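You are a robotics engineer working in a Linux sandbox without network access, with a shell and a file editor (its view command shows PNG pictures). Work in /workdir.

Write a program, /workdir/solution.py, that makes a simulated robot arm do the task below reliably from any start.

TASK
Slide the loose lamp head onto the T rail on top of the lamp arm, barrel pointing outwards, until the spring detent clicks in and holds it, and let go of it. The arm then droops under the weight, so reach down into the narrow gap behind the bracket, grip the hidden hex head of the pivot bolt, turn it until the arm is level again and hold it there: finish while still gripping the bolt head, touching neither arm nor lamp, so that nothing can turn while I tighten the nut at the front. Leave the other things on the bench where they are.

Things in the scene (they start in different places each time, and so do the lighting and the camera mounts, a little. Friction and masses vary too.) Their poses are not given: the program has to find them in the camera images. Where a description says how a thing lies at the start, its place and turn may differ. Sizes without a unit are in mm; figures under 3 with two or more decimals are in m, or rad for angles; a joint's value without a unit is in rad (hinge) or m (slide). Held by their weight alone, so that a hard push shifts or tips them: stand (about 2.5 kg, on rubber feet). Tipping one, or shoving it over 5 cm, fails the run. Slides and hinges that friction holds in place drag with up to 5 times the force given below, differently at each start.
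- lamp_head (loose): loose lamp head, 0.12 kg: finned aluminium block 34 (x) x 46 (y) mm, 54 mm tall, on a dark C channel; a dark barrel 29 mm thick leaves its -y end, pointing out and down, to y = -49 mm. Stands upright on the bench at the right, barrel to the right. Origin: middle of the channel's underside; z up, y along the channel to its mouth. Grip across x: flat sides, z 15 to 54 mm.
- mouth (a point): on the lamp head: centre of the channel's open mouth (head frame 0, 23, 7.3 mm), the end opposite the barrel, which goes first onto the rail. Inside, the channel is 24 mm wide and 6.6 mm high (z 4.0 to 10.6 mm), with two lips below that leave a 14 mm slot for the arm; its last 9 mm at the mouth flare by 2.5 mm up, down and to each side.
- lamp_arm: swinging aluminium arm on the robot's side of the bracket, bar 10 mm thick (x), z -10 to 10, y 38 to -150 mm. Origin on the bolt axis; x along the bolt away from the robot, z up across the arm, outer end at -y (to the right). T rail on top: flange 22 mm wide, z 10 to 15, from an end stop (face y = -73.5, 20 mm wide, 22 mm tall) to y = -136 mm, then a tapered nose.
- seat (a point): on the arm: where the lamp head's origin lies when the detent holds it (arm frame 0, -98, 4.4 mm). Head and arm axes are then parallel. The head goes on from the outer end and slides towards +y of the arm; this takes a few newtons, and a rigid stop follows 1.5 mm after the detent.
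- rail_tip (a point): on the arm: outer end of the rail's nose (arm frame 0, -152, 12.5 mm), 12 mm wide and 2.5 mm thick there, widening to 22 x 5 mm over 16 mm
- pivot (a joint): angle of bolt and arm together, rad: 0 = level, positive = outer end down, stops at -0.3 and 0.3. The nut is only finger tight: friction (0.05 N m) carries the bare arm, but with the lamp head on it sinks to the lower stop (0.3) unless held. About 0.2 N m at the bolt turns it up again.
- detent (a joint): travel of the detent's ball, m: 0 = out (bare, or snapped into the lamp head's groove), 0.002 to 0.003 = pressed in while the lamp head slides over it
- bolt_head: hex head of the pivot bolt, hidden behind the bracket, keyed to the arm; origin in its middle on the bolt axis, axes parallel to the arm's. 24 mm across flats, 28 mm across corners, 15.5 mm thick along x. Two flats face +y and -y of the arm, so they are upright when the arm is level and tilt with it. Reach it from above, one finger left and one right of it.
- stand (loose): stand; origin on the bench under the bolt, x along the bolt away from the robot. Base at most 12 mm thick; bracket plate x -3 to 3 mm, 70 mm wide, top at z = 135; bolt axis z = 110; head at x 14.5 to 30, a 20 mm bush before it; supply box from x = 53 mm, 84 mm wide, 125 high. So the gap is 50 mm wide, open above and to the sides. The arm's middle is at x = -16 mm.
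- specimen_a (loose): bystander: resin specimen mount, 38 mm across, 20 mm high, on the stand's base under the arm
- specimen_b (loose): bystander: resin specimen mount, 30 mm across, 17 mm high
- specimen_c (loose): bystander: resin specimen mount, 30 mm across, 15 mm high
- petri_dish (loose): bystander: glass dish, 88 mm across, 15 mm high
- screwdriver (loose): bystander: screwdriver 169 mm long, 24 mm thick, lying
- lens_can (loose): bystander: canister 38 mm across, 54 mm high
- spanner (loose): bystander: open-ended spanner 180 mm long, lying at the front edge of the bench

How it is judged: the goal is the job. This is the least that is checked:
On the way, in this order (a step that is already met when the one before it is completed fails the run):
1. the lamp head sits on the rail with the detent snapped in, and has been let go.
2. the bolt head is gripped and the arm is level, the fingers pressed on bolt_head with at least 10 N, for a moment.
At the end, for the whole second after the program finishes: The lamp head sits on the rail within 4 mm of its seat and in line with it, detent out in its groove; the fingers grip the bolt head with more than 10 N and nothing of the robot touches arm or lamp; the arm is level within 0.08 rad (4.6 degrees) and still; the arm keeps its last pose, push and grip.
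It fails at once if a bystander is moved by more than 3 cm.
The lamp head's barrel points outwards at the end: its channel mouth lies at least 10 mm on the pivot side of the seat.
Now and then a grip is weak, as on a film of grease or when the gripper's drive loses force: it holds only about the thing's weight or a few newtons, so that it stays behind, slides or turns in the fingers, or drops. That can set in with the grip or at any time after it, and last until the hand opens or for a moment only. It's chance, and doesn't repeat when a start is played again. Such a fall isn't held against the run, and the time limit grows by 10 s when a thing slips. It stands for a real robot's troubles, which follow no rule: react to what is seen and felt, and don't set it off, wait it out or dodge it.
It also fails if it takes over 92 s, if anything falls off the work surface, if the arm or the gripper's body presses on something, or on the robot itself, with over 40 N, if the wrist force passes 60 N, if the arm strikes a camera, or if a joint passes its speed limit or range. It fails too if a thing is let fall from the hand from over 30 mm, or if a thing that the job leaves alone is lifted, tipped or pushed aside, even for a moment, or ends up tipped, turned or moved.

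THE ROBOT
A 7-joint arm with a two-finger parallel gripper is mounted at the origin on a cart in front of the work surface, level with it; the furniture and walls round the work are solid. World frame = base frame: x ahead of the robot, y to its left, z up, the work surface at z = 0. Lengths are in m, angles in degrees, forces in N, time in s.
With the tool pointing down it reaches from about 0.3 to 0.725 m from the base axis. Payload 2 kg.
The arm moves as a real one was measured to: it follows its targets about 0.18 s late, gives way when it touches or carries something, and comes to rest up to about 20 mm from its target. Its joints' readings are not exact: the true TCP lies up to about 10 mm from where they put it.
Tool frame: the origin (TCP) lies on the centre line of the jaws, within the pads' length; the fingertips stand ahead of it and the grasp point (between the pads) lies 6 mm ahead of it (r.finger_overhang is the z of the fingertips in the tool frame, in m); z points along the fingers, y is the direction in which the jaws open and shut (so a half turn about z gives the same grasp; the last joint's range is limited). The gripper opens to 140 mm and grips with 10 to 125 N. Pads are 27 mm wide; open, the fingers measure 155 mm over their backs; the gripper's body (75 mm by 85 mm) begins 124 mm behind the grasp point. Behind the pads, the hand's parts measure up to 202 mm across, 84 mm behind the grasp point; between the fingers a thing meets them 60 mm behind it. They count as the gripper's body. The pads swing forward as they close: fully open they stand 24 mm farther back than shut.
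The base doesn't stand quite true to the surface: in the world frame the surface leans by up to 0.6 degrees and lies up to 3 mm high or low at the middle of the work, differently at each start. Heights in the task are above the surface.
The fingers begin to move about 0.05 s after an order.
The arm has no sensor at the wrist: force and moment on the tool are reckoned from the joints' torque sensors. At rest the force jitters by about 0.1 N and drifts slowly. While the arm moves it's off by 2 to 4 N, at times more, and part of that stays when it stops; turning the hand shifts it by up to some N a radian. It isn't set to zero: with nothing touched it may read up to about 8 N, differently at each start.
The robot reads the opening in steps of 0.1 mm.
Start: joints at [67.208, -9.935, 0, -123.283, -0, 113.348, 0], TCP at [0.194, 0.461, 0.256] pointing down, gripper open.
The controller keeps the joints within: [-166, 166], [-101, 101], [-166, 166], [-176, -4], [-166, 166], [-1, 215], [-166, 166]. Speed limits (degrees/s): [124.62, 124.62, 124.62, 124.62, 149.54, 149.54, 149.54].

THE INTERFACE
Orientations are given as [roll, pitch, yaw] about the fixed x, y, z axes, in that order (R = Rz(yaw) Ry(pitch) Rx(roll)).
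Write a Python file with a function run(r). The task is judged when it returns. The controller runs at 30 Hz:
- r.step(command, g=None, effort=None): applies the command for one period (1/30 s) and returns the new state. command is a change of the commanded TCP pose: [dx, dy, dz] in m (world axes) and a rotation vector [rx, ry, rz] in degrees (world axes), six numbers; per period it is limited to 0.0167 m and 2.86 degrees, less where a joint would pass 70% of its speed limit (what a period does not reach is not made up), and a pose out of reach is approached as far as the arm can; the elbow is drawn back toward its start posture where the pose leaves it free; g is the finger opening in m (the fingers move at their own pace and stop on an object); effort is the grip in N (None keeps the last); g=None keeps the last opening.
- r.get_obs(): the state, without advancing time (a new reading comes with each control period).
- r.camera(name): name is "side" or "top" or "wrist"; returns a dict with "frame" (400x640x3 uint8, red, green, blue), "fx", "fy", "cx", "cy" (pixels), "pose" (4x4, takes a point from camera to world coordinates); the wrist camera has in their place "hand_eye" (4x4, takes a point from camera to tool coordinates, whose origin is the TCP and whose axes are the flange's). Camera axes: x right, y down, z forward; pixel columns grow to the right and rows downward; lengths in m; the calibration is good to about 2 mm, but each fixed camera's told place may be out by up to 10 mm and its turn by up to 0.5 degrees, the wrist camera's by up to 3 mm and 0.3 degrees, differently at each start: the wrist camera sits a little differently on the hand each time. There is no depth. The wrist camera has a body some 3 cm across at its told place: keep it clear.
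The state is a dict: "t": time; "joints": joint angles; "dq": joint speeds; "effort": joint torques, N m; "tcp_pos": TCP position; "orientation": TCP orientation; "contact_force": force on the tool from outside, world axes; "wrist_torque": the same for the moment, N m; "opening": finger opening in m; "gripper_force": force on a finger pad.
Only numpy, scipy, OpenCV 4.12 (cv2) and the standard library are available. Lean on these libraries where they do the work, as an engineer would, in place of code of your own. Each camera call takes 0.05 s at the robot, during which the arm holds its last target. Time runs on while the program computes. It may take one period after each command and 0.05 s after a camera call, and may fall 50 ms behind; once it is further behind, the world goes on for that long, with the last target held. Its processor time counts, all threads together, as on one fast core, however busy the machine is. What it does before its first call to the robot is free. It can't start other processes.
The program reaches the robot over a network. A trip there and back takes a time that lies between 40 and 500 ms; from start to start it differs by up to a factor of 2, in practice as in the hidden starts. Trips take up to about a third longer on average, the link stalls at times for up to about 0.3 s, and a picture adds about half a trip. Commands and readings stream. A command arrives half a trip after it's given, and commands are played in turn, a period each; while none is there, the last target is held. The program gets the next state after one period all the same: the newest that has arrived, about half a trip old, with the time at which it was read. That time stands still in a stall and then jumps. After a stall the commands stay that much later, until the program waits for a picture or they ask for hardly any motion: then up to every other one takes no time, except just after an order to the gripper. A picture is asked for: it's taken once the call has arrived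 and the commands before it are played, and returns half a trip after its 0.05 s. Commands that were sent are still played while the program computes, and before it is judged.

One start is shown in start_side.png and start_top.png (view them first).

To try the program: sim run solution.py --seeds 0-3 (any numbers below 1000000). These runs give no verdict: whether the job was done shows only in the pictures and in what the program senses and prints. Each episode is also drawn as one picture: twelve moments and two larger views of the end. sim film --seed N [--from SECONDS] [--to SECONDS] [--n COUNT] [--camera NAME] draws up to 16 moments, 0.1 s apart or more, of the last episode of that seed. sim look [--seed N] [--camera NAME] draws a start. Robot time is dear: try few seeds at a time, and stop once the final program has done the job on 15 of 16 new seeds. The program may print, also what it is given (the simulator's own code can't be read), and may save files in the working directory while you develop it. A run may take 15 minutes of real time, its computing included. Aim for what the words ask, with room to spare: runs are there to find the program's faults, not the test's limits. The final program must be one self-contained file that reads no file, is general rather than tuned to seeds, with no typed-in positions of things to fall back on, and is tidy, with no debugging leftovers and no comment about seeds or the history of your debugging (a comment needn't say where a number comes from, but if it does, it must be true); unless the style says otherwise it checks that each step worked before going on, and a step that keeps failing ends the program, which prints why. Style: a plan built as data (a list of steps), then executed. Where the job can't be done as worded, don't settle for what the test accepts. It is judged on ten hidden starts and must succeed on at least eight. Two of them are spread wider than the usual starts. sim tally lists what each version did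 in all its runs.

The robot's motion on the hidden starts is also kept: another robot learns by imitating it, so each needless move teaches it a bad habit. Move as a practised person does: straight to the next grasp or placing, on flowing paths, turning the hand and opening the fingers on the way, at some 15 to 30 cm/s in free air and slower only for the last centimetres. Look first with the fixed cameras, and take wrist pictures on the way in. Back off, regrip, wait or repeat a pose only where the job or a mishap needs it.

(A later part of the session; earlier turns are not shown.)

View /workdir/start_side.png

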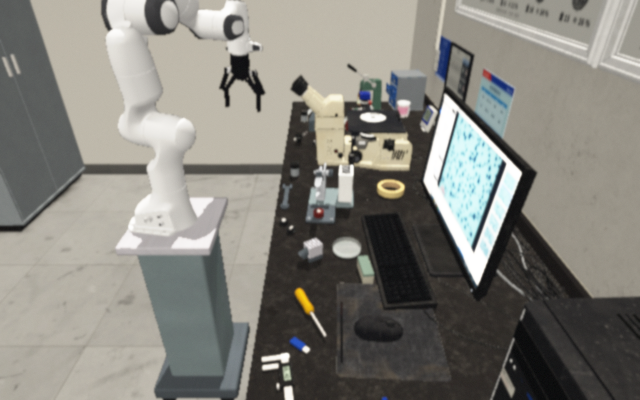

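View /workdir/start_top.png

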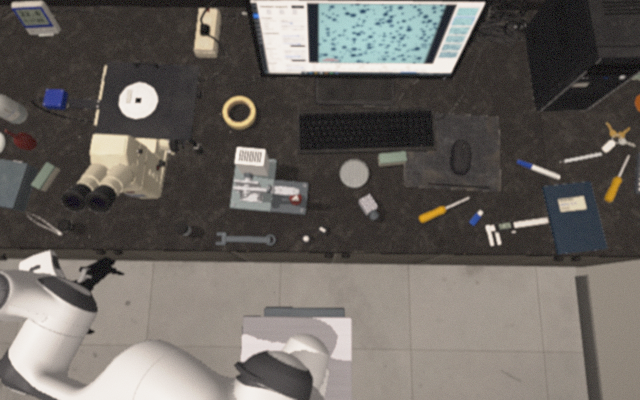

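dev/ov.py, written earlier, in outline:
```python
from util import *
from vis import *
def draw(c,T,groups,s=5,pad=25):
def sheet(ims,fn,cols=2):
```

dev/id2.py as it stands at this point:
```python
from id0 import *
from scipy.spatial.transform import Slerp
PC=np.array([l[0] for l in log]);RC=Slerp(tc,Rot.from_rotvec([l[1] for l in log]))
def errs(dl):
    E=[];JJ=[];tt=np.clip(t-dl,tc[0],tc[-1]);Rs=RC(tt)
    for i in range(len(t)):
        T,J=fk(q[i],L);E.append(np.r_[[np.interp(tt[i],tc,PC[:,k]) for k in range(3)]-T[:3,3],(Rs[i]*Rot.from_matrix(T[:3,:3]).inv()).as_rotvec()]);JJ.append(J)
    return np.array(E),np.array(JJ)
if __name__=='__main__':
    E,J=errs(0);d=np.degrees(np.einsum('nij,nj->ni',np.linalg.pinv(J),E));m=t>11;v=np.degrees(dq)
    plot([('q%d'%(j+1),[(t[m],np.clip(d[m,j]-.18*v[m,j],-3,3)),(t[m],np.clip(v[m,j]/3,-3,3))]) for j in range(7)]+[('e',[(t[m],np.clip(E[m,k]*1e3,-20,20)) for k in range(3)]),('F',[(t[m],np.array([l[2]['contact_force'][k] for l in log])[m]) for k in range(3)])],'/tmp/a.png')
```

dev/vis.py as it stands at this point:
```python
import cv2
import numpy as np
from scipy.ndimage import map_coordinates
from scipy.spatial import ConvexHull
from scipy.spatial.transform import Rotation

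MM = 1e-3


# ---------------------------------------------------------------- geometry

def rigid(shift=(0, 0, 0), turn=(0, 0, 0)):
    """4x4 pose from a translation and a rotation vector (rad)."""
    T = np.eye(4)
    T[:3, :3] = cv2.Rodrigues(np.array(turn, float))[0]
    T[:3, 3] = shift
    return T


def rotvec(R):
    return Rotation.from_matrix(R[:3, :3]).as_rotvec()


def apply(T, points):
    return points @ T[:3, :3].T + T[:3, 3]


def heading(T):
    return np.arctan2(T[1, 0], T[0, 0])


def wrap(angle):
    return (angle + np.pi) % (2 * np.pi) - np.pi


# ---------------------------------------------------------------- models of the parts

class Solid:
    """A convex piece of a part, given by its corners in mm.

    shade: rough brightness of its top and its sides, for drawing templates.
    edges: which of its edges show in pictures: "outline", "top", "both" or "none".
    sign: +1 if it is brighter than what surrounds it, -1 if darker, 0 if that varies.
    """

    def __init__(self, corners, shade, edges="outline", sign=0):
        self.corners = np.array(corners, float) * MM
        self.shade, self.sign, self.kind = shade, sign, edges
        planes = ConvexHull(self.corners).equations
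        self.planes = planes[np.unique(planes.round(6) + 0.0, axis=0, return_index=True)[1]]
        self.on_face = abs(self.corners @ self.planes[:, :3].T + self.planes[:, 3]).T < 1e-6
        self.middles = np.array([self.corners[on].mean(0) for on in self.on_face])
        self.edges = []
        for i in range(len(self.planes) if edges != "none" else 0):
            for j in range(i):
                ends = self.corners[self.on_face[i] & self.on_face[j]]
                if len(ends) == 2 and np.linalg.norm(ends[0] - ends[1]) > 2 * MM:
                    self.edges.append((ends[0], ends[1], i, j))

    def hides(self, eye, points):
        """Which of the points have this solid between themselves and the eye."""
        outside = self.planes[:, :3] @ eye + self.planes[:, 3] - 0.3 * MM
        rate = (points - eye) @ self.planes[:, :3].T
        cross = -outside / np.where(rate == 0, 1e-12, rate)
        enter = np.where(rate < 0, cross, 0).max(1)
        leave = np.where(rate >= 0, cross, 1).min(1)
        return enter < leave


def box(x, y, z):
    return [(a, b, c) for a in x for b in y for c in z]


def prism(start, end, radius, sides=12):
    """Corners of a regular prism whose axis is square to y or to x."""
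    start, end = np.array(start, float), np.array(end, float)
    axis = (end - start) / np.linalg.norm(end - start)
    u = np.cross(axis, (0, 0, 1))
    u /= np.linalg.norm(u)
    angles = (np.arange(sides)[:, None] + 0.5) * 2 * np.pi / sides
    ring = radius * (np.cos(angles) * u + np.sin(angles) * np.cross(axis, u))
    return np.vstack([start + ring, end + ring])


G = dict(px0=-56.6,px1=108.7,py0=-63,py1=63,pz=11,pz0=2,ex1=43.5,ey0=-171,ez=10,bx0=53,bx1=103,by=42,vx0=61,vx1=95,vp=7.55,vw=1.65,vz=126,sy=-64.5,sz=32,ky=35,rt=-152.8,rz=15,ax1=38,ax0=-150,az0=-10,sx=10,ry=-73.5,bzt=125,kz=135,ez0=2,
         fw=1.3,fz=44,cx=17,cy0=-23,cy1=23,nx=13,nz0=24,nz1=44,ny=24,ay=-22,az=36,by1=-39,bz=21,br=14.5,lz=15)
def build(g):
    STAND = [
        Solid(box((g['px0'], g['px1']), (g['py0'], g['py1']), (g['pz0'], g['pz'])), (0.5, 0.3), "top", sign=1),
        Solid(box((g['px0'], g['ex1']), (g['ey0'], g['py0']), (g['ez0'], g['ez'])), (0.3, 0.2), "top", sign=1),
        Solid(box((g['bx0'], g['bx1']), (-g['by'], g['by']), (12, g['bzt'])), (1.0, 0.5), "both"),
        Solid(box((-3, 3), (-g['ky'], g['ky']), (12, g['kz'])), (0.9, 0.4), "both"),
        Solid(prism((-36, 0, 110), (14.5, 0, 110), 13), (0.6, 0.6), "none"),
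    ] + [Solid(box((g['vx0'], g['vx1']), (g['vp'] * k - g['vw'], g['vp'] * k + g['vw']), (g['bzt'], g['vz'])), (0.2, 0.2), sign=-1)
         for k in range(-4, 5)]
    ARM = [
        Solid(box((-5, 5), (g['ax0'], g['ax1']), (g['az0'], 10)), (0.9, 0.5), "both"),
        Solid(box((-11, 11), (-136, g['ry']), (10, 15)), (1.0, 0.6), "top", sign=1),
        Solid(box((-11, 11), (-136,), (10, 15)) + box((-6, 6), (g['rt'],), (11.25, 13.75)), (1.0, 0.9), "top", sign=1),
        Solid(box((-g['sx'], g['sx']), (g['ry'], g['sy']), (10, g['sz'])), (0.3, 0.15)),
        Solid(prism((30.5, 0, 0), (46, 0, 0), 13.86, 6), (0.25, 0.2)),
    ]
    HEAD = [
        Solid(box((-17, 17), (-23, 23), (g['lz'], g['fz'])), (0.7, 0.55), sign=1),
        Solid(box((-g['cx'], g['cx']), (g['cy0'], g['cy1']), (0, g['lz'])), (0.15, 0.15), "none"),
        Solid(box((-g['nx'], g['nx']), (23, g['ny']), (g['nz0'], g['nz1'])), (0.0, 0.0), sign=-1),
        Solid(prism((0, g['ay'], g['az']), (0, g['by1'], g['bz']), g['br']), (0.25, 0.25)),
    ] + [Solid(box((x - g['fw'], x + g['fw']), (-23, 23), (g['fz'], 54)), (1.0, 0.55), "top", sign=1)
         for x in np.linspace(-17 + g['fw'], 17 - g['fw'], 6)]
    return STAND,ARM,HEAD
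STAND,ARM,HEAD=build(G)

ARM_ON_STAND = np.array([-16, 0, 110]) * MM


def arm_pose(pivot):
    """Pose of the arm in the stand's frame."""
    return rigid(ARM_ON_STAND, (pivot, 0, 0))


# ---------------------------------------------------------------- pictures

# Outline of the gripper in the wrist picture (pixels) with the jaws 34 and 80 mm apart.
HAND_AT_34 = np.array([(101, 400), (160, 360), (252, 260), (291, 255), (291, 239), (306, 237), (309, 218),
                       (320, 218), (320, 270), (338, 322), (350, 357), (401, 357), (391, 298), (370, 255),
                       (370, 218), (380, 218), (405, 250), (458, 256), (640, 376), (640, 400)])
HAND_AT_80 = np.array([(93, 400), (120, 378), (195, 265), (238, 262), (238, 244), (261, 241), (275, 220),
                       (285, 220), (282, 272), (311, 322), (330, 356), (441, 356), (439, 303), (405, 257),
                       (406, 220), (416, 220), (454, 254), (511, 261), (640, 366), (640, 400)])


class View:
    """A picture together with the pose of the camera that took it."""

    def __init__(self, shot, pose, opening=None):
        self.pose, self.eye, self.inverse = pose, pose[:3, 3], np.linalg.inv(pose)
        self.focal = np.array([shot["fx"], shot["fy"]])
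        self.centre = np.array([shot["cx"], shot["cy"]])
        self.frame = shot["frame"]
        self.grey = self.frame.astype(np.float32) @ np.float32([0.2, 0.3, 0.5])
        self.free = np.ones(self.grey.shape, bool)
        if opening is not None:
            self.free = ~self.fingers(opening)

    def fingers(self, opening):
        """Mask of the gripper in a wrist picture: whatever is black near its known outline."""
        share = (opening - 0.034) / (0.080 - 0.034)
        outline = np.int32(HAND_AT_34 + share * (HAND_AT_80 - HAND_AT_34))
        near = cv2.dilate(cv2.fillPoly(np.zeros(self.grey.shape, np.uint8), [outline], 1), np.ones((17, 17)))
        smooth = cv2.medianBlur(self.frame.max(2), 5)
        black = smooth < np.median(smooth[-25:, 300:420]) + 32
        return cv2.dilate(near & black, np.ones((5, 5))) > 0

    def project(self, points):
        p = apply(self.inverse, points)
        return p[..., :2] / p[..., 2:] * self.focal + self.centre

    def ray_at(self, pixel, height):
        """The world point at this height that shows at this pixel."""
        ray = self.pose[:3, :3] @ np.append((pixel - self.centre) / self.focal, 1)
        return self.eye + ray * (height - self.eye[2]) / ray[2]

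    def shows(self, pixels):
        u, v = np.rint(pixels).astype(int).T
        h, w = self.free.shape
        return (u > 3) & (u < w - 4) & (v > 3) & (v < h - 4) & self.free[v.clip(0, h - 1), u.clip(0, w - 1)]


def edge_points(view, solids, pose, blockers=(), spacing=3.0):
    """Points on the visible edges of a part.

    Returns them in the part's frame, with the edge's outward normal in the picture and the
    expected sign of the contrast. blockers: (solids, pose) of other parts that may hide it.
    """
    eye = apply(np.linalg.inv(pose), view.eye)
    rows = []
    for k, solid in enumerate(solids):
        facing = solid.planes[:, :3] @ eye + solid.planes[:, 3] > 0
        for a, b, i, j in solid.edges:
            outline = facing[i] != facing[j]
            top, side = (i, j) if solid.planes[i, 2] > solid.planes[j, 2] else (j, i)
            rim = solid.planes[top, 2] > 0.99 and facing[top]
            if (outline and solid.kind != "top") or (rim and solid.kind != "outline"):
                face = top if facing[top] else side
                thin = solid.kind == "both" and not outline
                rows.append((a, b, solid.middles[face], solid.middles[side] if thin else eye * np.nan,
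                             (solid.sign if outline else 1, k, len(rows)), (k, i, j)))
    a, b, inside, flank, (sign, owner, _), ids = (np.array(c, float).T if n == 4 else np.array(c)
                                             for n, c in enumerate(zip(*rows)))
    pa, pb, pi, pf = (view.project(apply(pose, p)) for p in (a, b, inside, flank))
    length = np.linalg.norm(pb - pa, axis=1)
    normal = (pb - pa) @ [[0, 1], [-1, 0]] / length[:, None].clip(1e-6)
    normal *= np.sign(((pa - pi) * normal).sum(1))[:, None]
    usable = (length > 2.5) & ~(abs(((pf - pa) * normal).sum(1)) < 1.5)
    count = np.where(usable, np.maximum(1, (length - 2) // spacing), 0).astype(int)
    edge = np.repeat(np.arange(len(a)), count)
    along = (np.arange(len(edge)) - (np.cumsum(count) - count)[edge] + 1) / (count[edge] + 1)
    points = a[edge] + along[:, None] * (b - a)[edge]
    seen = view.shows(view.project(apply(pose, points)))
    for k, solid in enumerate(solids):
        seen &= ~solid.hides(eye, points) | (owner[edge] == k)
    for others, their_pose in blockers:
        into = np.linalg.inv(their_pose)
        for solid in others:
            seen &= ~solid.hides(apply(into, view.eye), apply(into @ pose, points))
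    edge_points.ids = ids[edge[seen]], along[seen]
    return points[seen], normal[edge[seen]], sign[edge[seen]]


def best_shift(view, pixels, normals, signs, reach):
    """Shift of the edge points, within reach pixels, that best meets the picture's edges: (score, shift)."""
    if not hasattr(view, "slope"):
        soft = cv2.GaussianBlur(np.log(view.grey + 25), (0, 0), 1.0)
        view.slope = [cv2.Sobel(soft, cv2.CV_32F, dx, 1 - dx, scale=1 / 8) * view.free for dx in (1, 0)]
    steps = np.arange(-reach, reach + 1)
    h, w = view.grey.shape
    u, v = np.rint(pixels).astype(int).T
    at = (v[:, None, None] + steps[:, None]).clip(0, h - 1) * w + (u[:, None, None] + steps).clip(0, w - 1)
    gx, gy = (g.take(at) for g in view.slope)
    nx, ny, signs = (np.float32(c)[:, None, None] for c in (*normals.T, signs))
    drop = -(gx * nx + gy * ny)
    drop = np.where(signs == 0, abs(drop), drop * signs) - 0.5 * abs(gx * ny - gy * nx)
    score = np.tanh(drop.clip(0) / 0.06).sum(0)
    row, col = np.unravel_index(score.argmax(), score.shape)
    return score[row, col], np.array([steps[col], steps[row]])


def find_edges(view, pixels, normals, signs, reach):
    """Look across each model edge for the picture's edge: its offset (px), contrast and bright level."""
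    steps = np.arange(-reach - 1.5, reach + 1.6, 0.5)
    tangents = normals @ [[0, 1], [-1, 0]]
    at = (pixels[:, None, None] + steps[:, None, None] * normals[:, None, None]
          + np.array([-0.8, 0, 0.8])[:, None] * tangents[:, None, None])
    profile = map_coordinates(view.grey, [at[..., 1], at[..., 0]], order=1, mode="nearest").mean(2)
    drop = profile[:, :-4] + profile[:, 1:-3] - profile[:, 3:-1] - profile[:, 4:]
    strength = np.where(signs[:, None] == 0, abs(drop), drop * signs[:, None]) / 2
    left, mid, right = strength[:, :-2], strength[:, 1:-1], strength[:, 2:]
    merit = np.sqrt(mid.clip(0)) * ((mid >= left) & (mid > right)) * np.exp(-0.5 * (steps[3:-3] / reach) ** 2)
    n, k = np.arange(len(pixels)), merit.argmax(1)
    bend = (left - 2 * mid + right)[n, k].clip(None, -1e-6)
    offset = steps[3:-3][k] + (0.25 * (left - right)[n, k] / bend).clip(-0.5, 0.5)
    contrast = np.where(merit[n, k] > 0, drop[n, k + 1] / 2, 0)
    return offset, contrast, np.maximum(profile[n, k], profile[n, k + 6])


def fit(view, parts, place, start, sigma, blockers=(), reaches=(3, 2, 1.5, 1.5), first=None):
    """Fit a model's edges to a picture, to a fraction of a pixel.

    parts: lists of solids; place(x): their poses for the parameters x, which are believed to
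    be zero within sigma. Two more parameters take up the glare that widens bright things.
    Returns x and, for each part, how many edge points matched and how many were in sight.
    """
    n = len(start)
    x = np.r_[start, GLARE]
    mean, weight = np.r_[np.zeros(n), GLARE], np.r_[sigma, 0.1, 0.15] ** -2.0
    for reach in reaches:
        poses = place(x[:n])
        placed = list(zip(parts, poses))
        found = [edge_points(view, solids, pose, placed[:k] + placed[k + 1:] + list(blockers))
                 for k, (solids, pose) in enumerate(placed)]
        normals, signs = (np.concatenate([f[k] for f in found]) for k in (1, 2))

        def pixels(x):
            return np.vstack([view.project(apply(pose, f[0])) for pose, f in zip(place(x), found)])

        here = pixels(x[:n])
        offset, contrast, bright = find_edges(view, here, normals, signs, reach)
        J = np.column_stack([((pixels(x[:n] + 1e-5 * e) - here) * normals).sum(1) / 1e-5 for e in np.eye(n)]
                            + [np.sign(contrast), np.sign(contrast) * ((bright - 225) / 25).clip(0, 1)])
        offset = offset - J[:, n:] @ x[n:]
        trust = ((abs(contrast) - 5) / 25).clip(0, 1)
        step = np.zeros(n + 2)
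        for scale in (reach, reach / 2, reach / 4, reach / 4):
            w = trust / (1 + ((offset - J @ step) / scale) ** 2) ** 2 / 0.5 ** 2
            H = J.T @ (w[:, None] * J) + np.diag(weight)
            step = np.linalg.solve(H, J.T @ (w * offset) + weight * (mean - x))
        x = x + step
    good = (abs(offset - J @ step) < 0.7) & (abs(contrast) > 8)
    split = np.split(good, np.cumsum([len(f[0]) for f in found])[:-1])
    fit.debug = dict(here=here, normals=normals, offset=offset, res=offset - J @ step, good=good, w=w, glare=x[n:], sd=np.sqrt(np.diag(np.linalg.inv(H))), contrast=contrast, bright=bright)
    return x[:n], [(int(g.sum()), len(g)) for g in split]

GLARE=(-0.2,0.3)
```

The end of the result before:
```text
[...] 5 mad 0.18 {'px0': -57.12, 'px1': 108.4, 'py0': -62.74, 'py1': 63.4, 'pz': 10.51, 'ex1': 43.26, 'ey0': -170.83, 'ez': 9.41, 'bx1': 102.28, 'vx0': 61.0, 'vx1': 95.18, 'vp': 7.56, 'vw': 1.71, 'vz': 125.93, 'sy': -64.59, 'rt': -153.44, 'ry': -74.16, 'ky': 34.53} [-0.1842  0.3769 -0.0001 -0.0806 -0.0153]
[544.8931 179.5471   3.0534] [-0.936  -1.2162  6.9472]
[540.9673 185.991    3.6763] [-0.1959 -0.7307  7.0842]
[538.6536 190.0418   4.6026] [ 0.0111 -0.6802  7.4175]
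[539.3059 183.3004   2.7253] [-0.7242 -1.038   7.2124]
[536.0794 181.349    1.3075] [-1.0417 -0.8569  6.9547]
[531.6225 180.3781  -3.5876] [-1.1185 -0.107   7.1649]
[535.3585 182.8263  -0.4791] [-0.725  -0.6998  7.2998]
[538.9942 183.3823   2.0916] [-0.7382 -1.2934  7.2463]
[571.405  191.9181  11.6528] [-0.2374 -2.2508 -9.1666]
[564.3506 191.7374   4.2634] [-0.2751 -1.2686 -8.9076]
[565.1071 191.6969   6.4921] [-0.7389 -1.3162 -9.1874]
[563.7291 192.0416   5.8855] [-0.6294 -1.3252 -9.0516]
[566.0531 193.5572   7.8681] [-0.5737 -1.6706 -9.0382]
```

```bash
cd /workdir; for s in $(seq 15 50); do p=$(sim look --seed $s --camera top | awk '{print $2}'); mv $p dev/data/top_$s.png; done; cd dev
sed -i "s/px0=-56.6,px1=108.7,py0=-63,py1=63,pz=11,pz0=2,ex1=43.5,ey0=-171,ez=10,bx0=53,bx1=103,by=42,vx0=61,vx1=95,vp=7.55,vw=1.65,vz=126/px0=-57,px1=108.4,py0=-63,py1=63.3,pz=10.5,pz0=2,ex1=43.2,ey0=-170.7,ez=9.5,bx0=53,bx1=102.5,by=42,vx0=61,vx1=95.2,vp=7.56,vw=1.7,vz=126/; s/rt=-152.8/rt=-153.2/; s/ry=-73.5/ry=-74/; s/^GLARE=.*/GLARE=(-0.18,0.35)/" vis.py
cat >> vis.py <<'E'


def template(view, placed, margin):
    """A rough drawing of the parts [(solids, pose)] as the view would show them, and its corner pixel."""
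    drawn = []
    for solids, pose in placed:
        eye = apply(np.linalg.inv(pose), view.eye)
        for solid in solids:
            pixels = view.project(apply(pose, solid.corners))
            upper = (solid.planes[:, :3] @ pose[2, :3]).argmax()
            drawn.append((pixels, solid.shade[1]))
            drawn.append((pixels[solid.on_face[upper]], solid.shade[0]))
    every = np.vstack([pixels for pixels, _ in drawn])
    corner = np.floor(every.min(0)) - margin
    size = (np.ceil(every.max(0)) + margin - corner).astype(int)
    canvas = np.zeros(4 * size[::-1], np.float32)
    for pixels, shade in drawn:
        cv2.fillConvexPoly(canvas, cv2.convexHull(np.int32(4 * (pixels - corner + 0.5))), shade)
    return cv2.GaussianBlur(cv2.resize(canvas, size, interpolation=cv2.INTER_AREA), (0, 0), 0.8), corner


def match(view, image, placed, reach, margin=4):
    """Slide a drawing of the parts over the image, reach pixels each way: (score, pose of the first part)."""
    drawing, corner = template(view, placed, margin)
    low = np.maximum(corner - reach, 0).astype(int)
    high = np.maximum(corner + reach + drawing.shape[::-1], 0).astype(int)
    area = image[low[1]:high[1], low[0]:high[0]]
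    pose = placed[0][1]
    if area.shape[0] < drawing.shape[0] or area.shape[1] < drawing.shape[1]:
        return 0.0, pose
    likeness = cv2.matchTemplate(area, drawing, cv2.TM_CCOEFF_NORMED)
    contrast = cv2.matchTemplate(area, drawing - drawing.mean(), cv2.TM_CCORR) / (drawing.var() * drawing.size)
    _, score, _, at = cv2.minMaxLoc(likeness * (contrast / 70).clip(0, 1))
    middle = apply(pose, np.vstack([s.corners for s in placed[0][0]])).mean(0)
    return score, rigid(view.ray_at(view.project(middle) + low + at - corner, middle[2]) - middle) @ pose


def metal(view):
    """The picture's brightness, with coloured things dimmed."""
    rgb = view.frame.astype(np.float32)
    return (view.grey - 1.5 * (np.ptp(rgb, axis=2) - 0.15 * view.grey).clip(0)).clip(np.percentile(view.grey, 20))


def yawed(pose, angle):
    return rigid(pose[:3, 3]) @ rigid(turn=(0, 0, angle)) @ rigid(-pose[:3, 3]) @ pose


def best(results):
    return max(results, key=lambda result: result[0])


BENCH_TILES = [(0.5, y, 0) for y in (-0.45, -0.15, 0.15, 0.45)]


def survey_stand(view):
    def look(pose, reach):
        return match(view, view.grey, [(STAND, pose), (ARM, pose @ arm_pose(0))], reach)

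    _, pose = best(look(rigid(tile, (0, 0, yaw)), 60) for tile in BENCH_TILES for yaw in np.radians(range(-40, 41, 10)))
    return best(look(yawed(pose, turn), 8) for turn in np.radians(range(-8, 9, 2)))


def survey_head(view, stand):
    image = metal(view)
    footprint = view.project(apply(stand, np.vstack([s.corners for s in STAND])))
    cv2.fillConvexPoly(image, cv2.convexHull(np.int32(footprint)), float(image.min()))
    rough = [best(match(view, image, [(HEAD, rigid(tile, (0, 0, yaw)))], 55) for yaw in np.radians(range(0, 360, 30)))
             for tile in BENCH_TILES]
    survey_head.all=[[match(view, image, [(HEAD, yawed(pose, turn))], 5) for turn in np.radians(range(0, 360, 10))] for _, pose in sorted(rough, key=lambda result: -result[0])[:2]]
    return best(x for y in survey_head.all for x in y)
E
cat > t2.py <<'E'
from ov import *
import time
c0=pickle.load(open('data/s0.pkl','rb'))['top'];ims=[]
for s in range(3,51):
    c=dict(c0);c['frame']=cv2.imread(f'data/top_{s}.png')[...,::-1].copy();t0=time.process_time();v=View(c,c['pose'])
    a,S=survey_stand(v);b,H=survey_head(v,S);al=survey_head.all
    other=max(x[0] for y in al for x in y if abs(wrap(heading(x[1])-heading(H)))>1 and np.linalg.norm(x[1][:3,3]-H[:3,3])<.04)
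    far=max([0]+[x[0] for y in al for x in y if np.linalg.norm(x[1][:3,3]-H[:3,3])>.04])
    print(s,round(a,2),S[:2,3],np.degrees(heading(S)).round(),'|',round(b,2),round(other,2),round(far,2),H[:2,3],np.degrees(heading(H)).round(),round(time.process_time()-t0,2))
    u,w=v.project(apply(H,np.array([0,0,.04]))).astype(int);im=cv2.resize(c['frame'][w-20:w+20,u-20:u+20,::-1],None,fx=5,fy=5,interpolation=cv2.INTER_CUBIC)
    p=(v.project(apply(H,np.array([[0,0,.04],[0,-.05,.025]])))-[u-20,w-20]+.5)*5;cv2.line(im,tuple(p[0].astype(int).tolist()),tuple(p[1].astype(int).tolist()),(0,0,255));cv2.putText(im,str(s),(2,14),0,.5,(0,255,0));ims.append(im)
sheet(ims,'/tmp/a.png',8)
E
python3 t2.py
```

View /tmp/a.png

```text
3 0.93 [0.5179 0.1388] 2.0 | 0.97 0.94 0 [ 0.529  -0.2985] 0.0 0.21
4 0.91 [0.5363 0.1799] -4.0 | 0.98 0.96 0.72 [ 0.5208 -0.2378] 0.0 0.21
5 0.91 [0.5668 0.2071] -2.0 | 0.97 0.94 0.74 [ 0.5021 -0.2671] 40.0 0.2
6 0.92 [0.5699 0.2217] -6.0 | 0.97 0.96 0 [ 0.5019 -0.291 ] -150.0 0.19
7 0.91 [0.5731 0.2248] -4.0 | 0.98 0.96 0.73 [ 0.5771 -0.2003] -160.0 0.2
8 0.92 [0.5396 0.2121] 10.0 | 0.98 0.95 0 [ 0.5507 -0.2875] -30.0 0.19
9 0.91 [0.5212 0.1853] 0.0 | 0.95 0.93 0.81 [ 0.3953 -0.3365] 0.0 0.2
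10 0.93 [0.5183 0.1968] 0.0 | 0.98 0.95 0.71 [ 0.4996 -0.195 ] 20.0 0.2
11 0.92 [0.5091 0.1618] -10.0 | 0.98 0.94 0 [ 0.4891 -0.2815] 120.0 0.2
12 0.91 [0.5663 0.1573] -6.0 | 0.98 0.95 0 [ 0.5051 -0.2853] 70.0 0.21
13 0.95 [0.5541 0.1396] -4.0 | 0.96 0.92 0.77 [ 0.5311 -0.1146] -90.0 0.2
14 0.95 [0.5389 0.1306] 6.0 | 0.87 0.83 0.74 [ 0.5026 -0.2041] 40.0 0.2
15 0.94 [0.5518 0.2357] -12.0 | 0.97 0.93 0.79 [ 0.4717 -0.239 ] 90.0 0.2
16 0.92 [0.5664 0.166 ] -4.0 | 0.96 0.95 0.78 [ 0.5026 -0.2131] -170.0 0.19
17 0.91 [0.5184 0.2055] -2.0 | 0.98 0.95 0.71 [ 0.5085 -0.2374] 50.0 0.21
18 0.94 [0.5242 0.1766] -12.0 | 0.97 0.95 0.79 [ 0.5298 -0.2712] -50.0 0.19
19 0.94 [0.5304 0.2001] -8.0 | 0.98 0.95 0.74 [ 0.4843 -0.1975] -10.0 0.2
20 0.93 [0.533  0.1507] 0.0 | 0.96 0.94 0.72 [ 0.5551 -0.2178] -150.0 0.2
21 0.91 [0.5548 0.2241] -8.0 | 0.96 0.92 0.71 [ 0.5269 -0.2622] 90.0 0.21
22 0.92 [0.4854 0.1785] 0.0 | 0.98 0.94 0.74 [ 0.4388 -0.1991] 30.0 0.2
23 0.92 [0.5391 0.1567] -4.0 | 0.98 0.93 0.73 [ 0.5122 -0.1653] 80.0 0.2
24 0.89 [0.5782 0.1108] 0.0 | 0.98 0.95 0.8 [ 0.4947 -0.3508] -160.0 0.21
25 0.91 [0.552  0.2474] 2.0 | 0.97 0.96 0.72 [ 0.4783 -0.1883] -40.0 0.21
26 0.94 [0.5452 0.1656] 0.0 | 0.98 0.96 0.82 [ 0.4552 -0.3458] -140.0 0.21
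27 0.92 [0.5822 0.2193] -2.0 | 0.98 0.95 0.73 [ 0.4728 -0.1105] 120.0 0.2
28 0.92 [0.57   0.2247] -4.0 | 0.98 0.95 0 [ 0.5297 -0.2954] 140.0 0.21
29 0.94 [0.5122 0.1792] -4.0 | 0.98 0.95 0.79 [ 0.4658 -0.2297] -50.0 0.2
30 0.91 [0.5389 0.1392] 0.0 | 0.97 0.96 0.8 [ 0.5487 -0.2266] -100.0 0.19
31 0.9 [0.5395 0.2033] 2.0 | 0.96 0.96 0.71 [ 0.5053 -0.2552] -140.0 0.2
32 0.92 [0.5    0.1529] 0.0 | 0.97 0.94 0.72 [ 0.4933 -0.2277] -80.0 0.19
33 0.95 [0.5206 0.1098] -10.0 | 0.98 0.95 0.81 [ 0.4234 -0.2668] -150.0 0.2
34 0.93 [0.5153 0.1967] 4.0 | 0.98 0.95 0.72 [ 0.5211 -0.1987] 10.0 0.2
35 0.92 [0.5479 0.122 ] 8.0 | 0.97 0.94 0.73 [ 0.4747 -0.2511] 80.0 0.2
36 0.9 [0.4933 0.0574] -6.0 | 0.98 0.96 0.78 [ 0.4566 -0.2562] -70.0 0.2
37 0.92 [0.5422 0.1713] 4.0 | 0.97 0.96 0 [ 0.4707 -0.2987] 10.0 0.2
38 0.91 [0.5727 0.1838] -4.0 | 0.98 0.95 0.79 [ 0.4691 -0.194 ] -20.0 0.2
39 0.94 [0.5238 0.1273] -8.0 | 0.98 0.95 0 [ 0.5201 -0.3249] 150.0 0.2
40 0.93 [0.6001 0.1814] -16.0 | 0.97 0.95 0 [ 0.423  -0.3054] -170.0 0.2
41 0.91 [0.512 0.159] 4.0 | 0.97 0.95 0.72 [ 0.4119 -0.1952] -10.0 0.21
42 0.91 [0.5297 0.1129] 0.0 | 0.99 0.95 0.73 [ 0.3969 -0.1831] 130.0 0.2
43 0.95 [0.533  0.1566] 6.0 | 0.99 0.95 0.8 [ 0.4824 -0.3501] 60.0 0.19
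44 0.93 [0.539  0.1422] 6.0 | 0.95 0.87 0.79 [ 0.4996 -0.195 ] -60.0 0.21
45 0.91 [0.4888 0.2335] 6.0 | 0.98 0.95 0.73 [ 0.4635 -0.1402] -40.0 0.2
46 0.95 [0.5691 0.1194] 2.0 | 0.98 0.94 0.78 [ 0.5002 -0.129 ] 10.0 0.21
47 0.95 [0.5266 0.1041] -12.0 | 0.97 0.94 0.82 [ 0.4582 -0.3428] 20.0 0.2
48 0.92 [0.5183 0.194 ] 6.0 | 0.96 0.93 0.79 [ 0.4606 -0.4264] 170.0 0.21
49 0.95 [0.5361 0.1595] -2.0 | 0.98 0.95 0 [ 0.4865 -0.3053] 0.0 0.2
50 0.92 [0.5481 0.1541] 8.0 | 0.98 0.93 0.74 [ 0.4998 -0.18  ] -50.0 0.19
```

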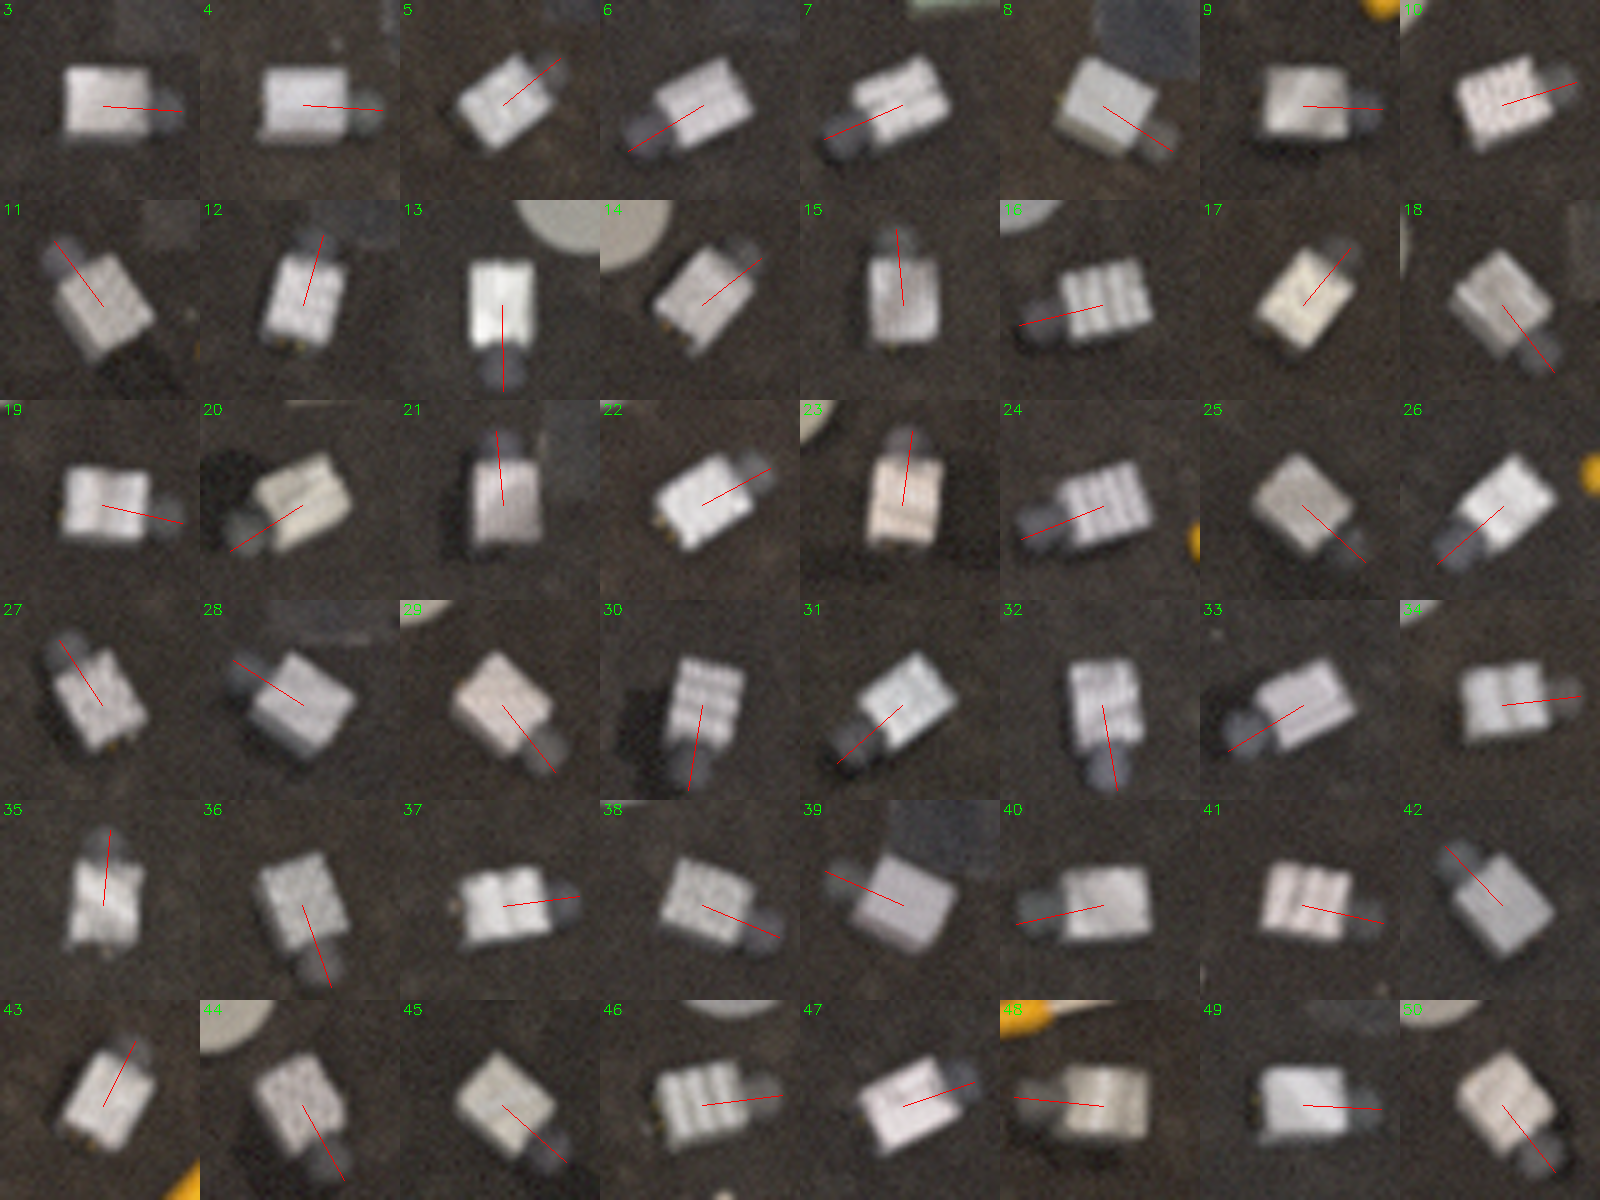

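```bash
cd /workdir/dev; cat >> id4.py <<'E'
T,f=tau(x,d);m=(t>11)&ok&mov[:,0]&mov[:,2]|((t<11)&mov[:,0]&mov[:,2]&(abs(q[:,1])<.2))
y=T[:,0]+T[:,2]+4*dq[:,0]+5*dq[:,2]
A=np.c_[np.sign(dq[:,0]),np.sign(dq[:,2]),dq[:,0]+dq[:,2],acc[:,0]+acc[:,2],np.ones(len(t))]
p=np.linalg.lstsq(A[m],y[m],rcond=None)[0];print(p,(A@p-y)[m].std(),m.sum())
E
python3 id4.py | tail -1
cat > mot.py <<'E'
from vis import *

# ---------------------------------------------------------------- the robot arm

PERIOD = 1 / 30
LINKS = [(0, 0.333, 0), (0, 0, -1), (0, 0.316, 1), (0.0825, 0, 1), (-0.0825, 0.384, -1), (0, 0, 1), (0.088, 0, 1)]
TOOL_LENGTH = 0.3259
START_JOINTS = np.radians([67.208, -9.935, 0, -123.283, 0, 113.348, 0])
STEP_LIMITS = 0.62 * np.radians([124.62] * 4 + [149.54] * 3) * PERIOD

# The arm behaves as springs and dampers, in the joints and near the wrist, with dry friction
# and a little sag in the joints. Fitted to logged moves.
JOINT_SPRING = np.array([40, 30, 50, 25, 35, 25, 10.0])
JOINT_DAMPER = np.array([4.5, 5.3, 4.5, 4.2, 2.3, 0.9, 0.8])
WRIST_SPRING, WRIST_DAMPER, WRIST_OFFSET = np.repeat([288, 10.7], 3), np.repeat([15, 1.07], 3), 0.21
FRICTION = np.array([0.6, 1.0, 0.6, 0.94, 0.79, 0.58, 0.42])
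SAG, SAG_WEIGHT = np.array([0, -0.46, 0, 0.03, 0, -0.23, 0]), 1.9


def kinematics(joints):
    """Pose of the TCP and its Jacobian."""
    T, axes, origins = np.eye(4), [], []
    for (a, d, twist), angle in zip(LINKS, joints):
        c, s, flat = np.cos(angle), np.sin(angle), 1 - abs(twist)
        T = T @ [[c, -s, 0, a], [s * flat, c * flat, -twist, -twist * d],
                 [s * twist, c * twist, flat, flat * d], [0, 0, 0, 1]]
        axes.append(T[:3, 2])
        origins.append(T[:3, 3])
    T = T @ rigid((0, 0, TOOL_LENGTH))
    return T, np.vstack([np.cross(axes, T[:3, 3] - np.array(origins)).T, np.transpose(axes)])


def difference(a, b):
    """The move (shift and rotation vector, world axes) that takes pose b to pose a."""
    return np.r_[a[:3, 3] - b[:3, 3], rotvec(a[:3, :3] @ b[:3, :3].T)]


def moved(pose, move):
    return rigid(pose[:3, 3] + move[:3], move[3:]) @ rigid(-pose[:3, 3]) @ pose


def pose_of(place):
    """Tool pose from (x, y, z, tilt about world x, tilt about world y, yaw), the fingers pointing down."""
    return rigid(place[:3], (place[3], place[4], 0)) @ rigid(turn=(0, 0, place[5])) @ rigid(turn=(np.pi, 0, 0))


def place_of(pose):
    """Inverse of pose_of, with the yaw that keeps the last joint within half a turn of zero."""
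    axis = np.cross((0, 0, -1), pose[:3, 2])
    tilt = axis * np.arccos(np.clip(-pose[2, 2], -1, 1)) / max(np.linalg.norm(axis), 1e-9)
    bearing = np.arctan2(pose[1, 3], pose[0, 3])
    return np.r_[pose[:3, 3], tilt[:2], bearing + wrap(heading(rigid(turn=-tilt) @ pose) - bearing)]


class Robot:
    """Smooth moves that end where they should, in spite of friction, sag and the slow link."""
    GAIN=0.12;SHARE=0.85;BAND=0.06

    def __init__(self, r):
        self.r = r
        self.state = r.get_obs()
        self.command = kinematics(START_JOINTS)[0]
        self.place = place_of(self.pose)
        self.joints = np.radians(self.state["joints"])
        self.aim = self.pose
        self.trim = np.zeros(6)
        self.slide = np.zeros(7)
        self.load = np.zeros(6)
        self.history = [(self.pose, self.trim, np.zeros(6))]
        self.trips, self.late = [], 0
        self.opening, self.effort = None, None
        self.log=[]

    @property
    def pose(self):
        return kinematics(np.radians(self.state["joints"]))[0]

    @property
    def delay(self):
        """Periods between giving a command and seeing its effect."""
        return int(round((min(self.trips, default=0.45) + 0.12) / PERIOD)) + self.late

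    def send(self, target):
        move = difference(target, self.command)
        joint_move = np.linalg.pinv(kinematics(self.joints)[1]) @ move
        move /= max(1, np.linalg.norm(move[:3]) / 0.016, np.linalg.norm(move[3:]) / np.radians(2.8),
                    max(abs(joint_move) / STEP_LIMITS))
        self.command = moved(self.command, move)
        before = self.state["t"]
        self.state = self.r.step(np.r_[move[:3], np.degrees(move[3:])], g=self.opening, effort=self.effort)
        if self.state["t"] == before > 0:
            self.late = min(self.late + 1, 10)
        self.log.append((self.place.copy(),self.command,self.trim.copy(),self.slide.copy(),self.load.copy(),self.delay,self.state))

    def learn(self, firmness):
        """Update the trim from how far the arm was from where it was meant to be one delay ago."""
        wanted, trim, _ = self.history[max(-self.delay, -len(self.history))]
        nearby = np.array([v for _, _, v in self.history[-self.delay - 6:][:12]])
        pace = np.linalg.norm(nearby * [1, 1, 1, 0.2, 0.2, 0.2], axis=1).max()
        self.error = difference(wanted, self.pose)
        error = self.error - self.error.clip(-SLACK, SLACK)
        self.trim = self.trim + self.GAIN * firmness * (trim + error - self.trim) / (1 + (pace / 0.06) ** 2)
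        self.trim = self.trim.clip(-TRIM_LIMIT, TRIM_LIMIT)

    def track(self, place, firmness=1.0):
        """One period towards this place: the command leads by what friction, damping, sag and load will eat."""
        wanted = pose_of(place)
        velocity = difference(wanted, pose_of(self.place)) / PERIOD
        self.place = place
        self.learn(firmness)
        aim = moved(wanted, self.trim)
        here, J = kinematics(self.joints)
        inverse = np.linalg.pinv(J)
        elbow = (np.eye(7) - inverse @ J) @ (np.radians(self.state["joints"]) - self.joints)
        self.joints = self.joints + inverse @ difference(aim, here) + 0.05 * elbow
        turn = inverse @ difference(aim, self.aim)
        self.aim = aim
        self.slide = (self.slide + (turn / np.radians(self.BAND)).clip(-0.4, 0.4)).clip(-1, 1)
        Jw = J.copy()
        Jw[:3] -= np.cross(J[3:].T, WRIST_OFFSET * here[:3, 2]).T
        spring = np.diag(JOINT_SPRING) + Jw.T @ (WRIST_SPRING[:, None] * Jw)
        damper = np.diag(JOINT_DAMPER) + Jw.T @ (WRIST_DAMPER[:, None] * Jw)
        torque = damper @ inverse @ velocity + self.SHARE * FRICTION * self.slide + SAG + SAG_WEIGHT * Jw[2] + J.T @ self.load
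        self.history.append((wanted, self.trim, velocity))
        self.send(moved(aim, J @ np.linalg.solve(spring, torque)))

    def path(self, legs):
        """The places, one a period, of a flowing path. legs: (pose, top speed, share overlapped by the next leg)."""
        strokes, start, at = [], 0.0, self.place
        for pose, speed, overlap in legs:
            goal = place_of(pose)
            stroke = goal - at
            length, angle = np.linalg.norm(stroke[:3]), np.linalg.norm(stroke[3:])
            duration = max(np.pi / 2 * max(length / speed, angle / TURN_RATE), np.sqrt(5 * length / ACCELERATION), 0.3)
            strokes.append((start, duration, stroke))
            start, at = start + duration * (1 - overlap), goal
        times = np.arange(1, np.ceil(max(t + d for t, d, _ in strokes) / PERIOD) + 1)[:, None] * PERIOD
        return self.place + sum(stroke * np.sin(np.pi / 2 * ((times - t) / d).clip(0, 1)) ** 2
                                for t, d, stroke in strokes)

    def move(self, *legs):
        for place in self.path(legs):
            self.track(place)

    def hold(self, seconds, firmness=1.0):
        for _ in range(round(seconds / PERIOD)):
            self.track(self.place, firmness)

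    def look(self, name="wrist"):
        """Take a picture, a wrist picture only after the arm has had time to come to rest."""
        for _ in range(7 if name == "wrist" else 0):
            self.send(self.command)
        before = self.state["t"]
        shot = self.r.camera(name)
        self.state = self.r.get_obs()
        waited = self.state["t"] - before - 0.07
        self.trips.append(waited / 1.5 if before > 0 else waited)
        self.history, self.late = [self.history[-1][:2] + (np.zeros(6),)], 0
        if name == "wrist":
            return View(shot, self.pose @ shot["hand_eye"], self.state["opening"])
        return View(shot, shot["pose"])

SLACK=np.repeat([0.2*MM,np.radians(0.08)],3);TRIM_LIMIT=np.repeat([0.012,np.radians(2.5)],3);TURN_RATE=np.radians(70);ACCELERATION=0.8
E
cat > mock.py <<'E'
from mot import *
import mot
class Mock:
    def __init__(s,seed,trip=.45,var=.15):
        g=np.random.default_rng(seed);s.g=g;s.qc=START_JOINTS.copy();s.qf=s.qc.copy();s.q=s.qc.copy();s.v=np.zeros(7);s.t=0;s.n=int(round(trip*30));s.queue=[np.zeros(6)]*(s.n+2);s.trip=trip
        s.f=FRICTION*np.exp(g.normal(0,var,7));s.b=SAG+g.normal(0,.1,7);s.w=1.9+g.normal(0,.7);s.K=JOINT_SPRING*np.exp(g.normal(0,.1,7));s.true=[]
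    def get_obs(s): return dict(t=s.t,joints=np.degrees(s.q),opening=.05)
    def play(s,c):
        T,J=kinematics(s.qc);tg=moved(T,np.r_[c[:3],np.radians(c[3:])]);n=np.linalg.svd(J)[2][-1];s.qc=s.qc-.025*n*n[2]*s.qc[2]
        for i in range(2): T,J=kinematics(s.qc);s.qc=s.qc+np.linalg.pinv(J)@difference(tg,T)
        T,J=kinematics(s.q);Jw=J.copy();Jw[:3]-=np.cross(J[3:].T,.21*T[:3,2]).T
        K=np.diag(s.K)+Jw.T@(WRIST_SPRING[:,None]*Jw);D=np.diag(JOINT_DAMPER)+Jw.T@(WRIST_DAMPER[:,None]*Jw);M=np.diag([.4,.6,.4,.15,.05,.04,.02])+1.6*Jw[:3].T@Jw[:3];h=1/90
        for k in range(3):
            s.qf+=(s.qc-s.qf)*.25;A=M/h+D+h*K;rhs=M@s.v/h+K@(s.qf-s.q)-s.b-s.w*Jw[2];v=s.v.copy()
            for it in range(6):
                for j in range(7):
                    r=rhs[j]-A[j]@v+A[j,j]*v[j];v[j]=np.sign(r)*max(abs(r)-s.f[j],0)/A[j,j]
            s.v=v;s.q=s.q+h*v
        s.t+=1/30
    def step(s,c,g=None,effort=None):
        s.queue.append(np.array(c));s.play(s.queue.pop(0));return s.get_obs()
    def camera(s,n):
        t=s.t
        for k in range(s.n+9): s.step(np.zeros(6))
        s.t=t+1.5*s.trip+.07
        return dict(frame=np.zeros((400,640,3),np.uint8),fx=1,fy=1,cx=0,cy=0,hand_eye=np.eye(4))
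def P(x,y,z,yaw,tx=0): return pose_of(np.array([x,y,z,np.radians(tx),0,np.radians(yaw)]))
def run(seed,var=.15):
    R=Robot(Mock(seed,var=var));out=[];e=lambda:difference(R.pose,pose_of(R.place))*np.repeat([1e3,57.3],3)
    R.move((P(.48,-.27,.13,-60),.3,0));R.look();out.append(e())
    R.move((P(.50,-.28,.10,-66),.15,.6),(P(.50,-.28,.045,-66),.1,0));R.hold(.3);R.look();out.append(e())
    R.move((P(.50,-.28,.15,-66),.25,.6),(P(.52,-.05,.19,-90),.3,0));R.look();out.append(e())
    R.move((P(.525,-.025,.165,-87,4),.08,0));R.hold(.3);R.look();out.append(e())
    n=len(R.log)
    R.move((P(.526,-.024,.164,-87,4),.03,.8),(P(.526,.06,.17,-87,4),.04,0));R.hold(.7)
    for y in (-.01,.01,.04):
        l=min(R.log[n:],key=lambda l:abs(kinematics(np.radians(l[-1]['joints']))[0][1,3]-y));T=kinematics(np.radians(l[-1]['joints']))[0]
        out.append(difference(T,P(.526,T[1,3],.164+(T[1,3]+.024)/.084*.006,-87,4))*np.repeat([1e3,57.3],3))
    R.hold(3);out.append(e())
    return np.array(out),R
if __name__=='__main__':
    from multiprocessing import Pool
    np.set_printoptions(precision=1,suppress=True,linewidth=200)
    def job(a):
        Robot.GAIN,Robot.SHARE,Robot.BAND=a;O=np.array([run(s)[0] for s in range(8)]);return np.sqrt((O**2).mean(0))
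    A=[(g,s,b) for g in (.06,.12,.25) for s in (0,.7,.85,1) for b in (.05,.15)]
    for a,o in zip(A,Pool(4).map(job,A)): print(a,np.linalg.norm(o[:,:3],axis=1),np.linalg.norm(o[:,3:],axis=1))
E
time OMP_NUM_THREADS=1 python3 mock.py
```

```text
[ 0.7554  0.5682  5.5649  0.0485 -0.4728] 0.3371751431441302 309
(0.06, 0, 0.05) [ 3.8  1.8 12.3  8.   1.7  0.4  1.8  1.4] [0.7 0.5 1.5 2.  0.3 1.6 1.2 0.3]
(0.06, 0, 0.15) [ 3.8  1.8 12.3  8.   1.7  0.4  1.8  1.4] [0.7 0.5 1.5 2.  0.3 1.6 1.2 0.3]
(0.06, 0.7, 0.05) [4.6 3.  4.3 2.1 0.7 0.9 1.5 2. ] [0.4 0.5 0.6 0.7 0.5 0.4 0.2 0.3]
(0.06, 0.7, 0.15) [4.8 3.  4.3 2.  0.6 1.  1.6 0.8] [0.6 0.6 0.7 0.7 0.5 0.4 0.2 0.1]
(0.06, 0.85, 0.05) [5.2 3.4 4.  1.9 1.  1.  1.1 3.4] [0.5 0.6 0.5 0.5 0.3 0.2 0.1 0.4]
(0.06, 0.85, 0.15) [5.5 3.5 3.8 1.6 1.  1.2 1.2 1.2] [0.6 0.6 0.6 0.5 0.3 0.2 0.2 0.1]
(0.06, 1, 0.05) [5.5 4.  4.8 2.6 1.8 1.6 1.4 4.3] [0.6 0.6 0.5 0.4 0.3 0.2 0.2 0.3]
(0.06, 1, 0.15) [5.8 4.2 4.1 2.3 1.7 1.8 1.1 2.4] [0.6 0.6 0.6 0.4 0.3 0.3 0.2 0.3]
(0.12, 0, 0.05) [ 3.7  2.7 12.6  9.7  0.7  1.6  3.3  2.3] [0.4 0.4 1.5 2.1 0.4 1.8 0.8 0.5]
(0.12, 0, 0.15) [ 3.7  2.7 12.6  9.7  0.7  1.6  3.3  2.3] [0.4 0.4 1.5 2.1 0.4 1.8 0.8 0.5]
(0.12, 0.7, 0.05) [5.9 3.2 4.3 2.6 0.6 1.5 1.6 1.1] [0.5 0.5 0.6 0.7 0.5 0.3 0.1 0.1]
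(0.12, 0.7, 0.15) [6.1 3.3 4.3 2.5 0.7 1.6 1.9 1. ] [0.3 0.7 0.6 0.7 0.5 0.3 0.2 0.2]
(0.12, 0.85, 0.05) [6.3 3.5 4.3 2.3 1.1 1.2 1.  2.6] [0.6 0.6 0.5 0.5 0.3 0.2 0.1 0.3]
(0.12, 0.85, 0.15) [6.5 3.7 4.2 1.9 1.2 1.3 1.  1. ] [0.3 0.7 0.5 0.5 0.3 0.2 0.1 0.1]
(0.12, 1, 0.05) [6.5 3.8 5.1 3.3 1.7 1.7 1.7 3.4] [0.8 0.6 0.4 0.4 0.2 0.2 0.1 0.3]
(0.12, 1, 0.15) [6.7 4.3 4.8 2.5 1.8 1.6 1.4 2.2] [0.3 0.6 0.5 0.5 0.4 0.2 0.1 0.3]
(0.25, 0, 0.05) [ 5.6  4.  11.  11.4  2.8  3.8  4.5  0.7] [0.5 0.3 1.4 1.9 0.7 1.7 0.4 0.2]
(0.25, 0, 0.15) [ 5.6  4.  11.  11.4  2.8  3.8  4.5  0.7] [0.5 0.3 1.4 1.9 0.7 1.7 0.4 0.2]
(0.25, 0.7, 0.05) [7.7 3.2 4.6 2.5 1.2 1.9 1.6 3.2] [0.8 0.5 0.5 0.6 0.6 0.2 0.1 0.3]
(0.25, 0.7, 0.15) [7.7 3.5 4.8 2.4 1.3 1.9 1.4 0.4] [0.7 0.5 0.5 0.6 0.6 0.2 0.1 0.2]
(0.25, 0.85, 0.05) [7.8 3.3 4.8 2.6 1.1 1.3 0.8 3.6] [0.9 0.5 0.4 0.4 0.3 0.1 0.1 0.4]
(0.25, 0.85, 0.15) [7.9 4.  5.1 2.5 1.4 1.3 1.  1.6] [0.6 0.5 0.4 0.5 0.3 0.2 0.1 0.2]
(0.25, 1, 0.05) [7.7 3.4 5.4 3.2 1.7 1.4 1.6 3.9] [0.9 0.6 0.4 0.4 0.2 0.2 0.1 0.3]
(0.25, 1, 0.15) [7.8 4.8 5.9 3.4 1.8 1.9 1.7 2.2] [0.6 0.5 0.5 0.5 0.3 0.2 0.2 0.3]

real	0m47.664s
user	3m6.962s
sys	0m0.174s
```

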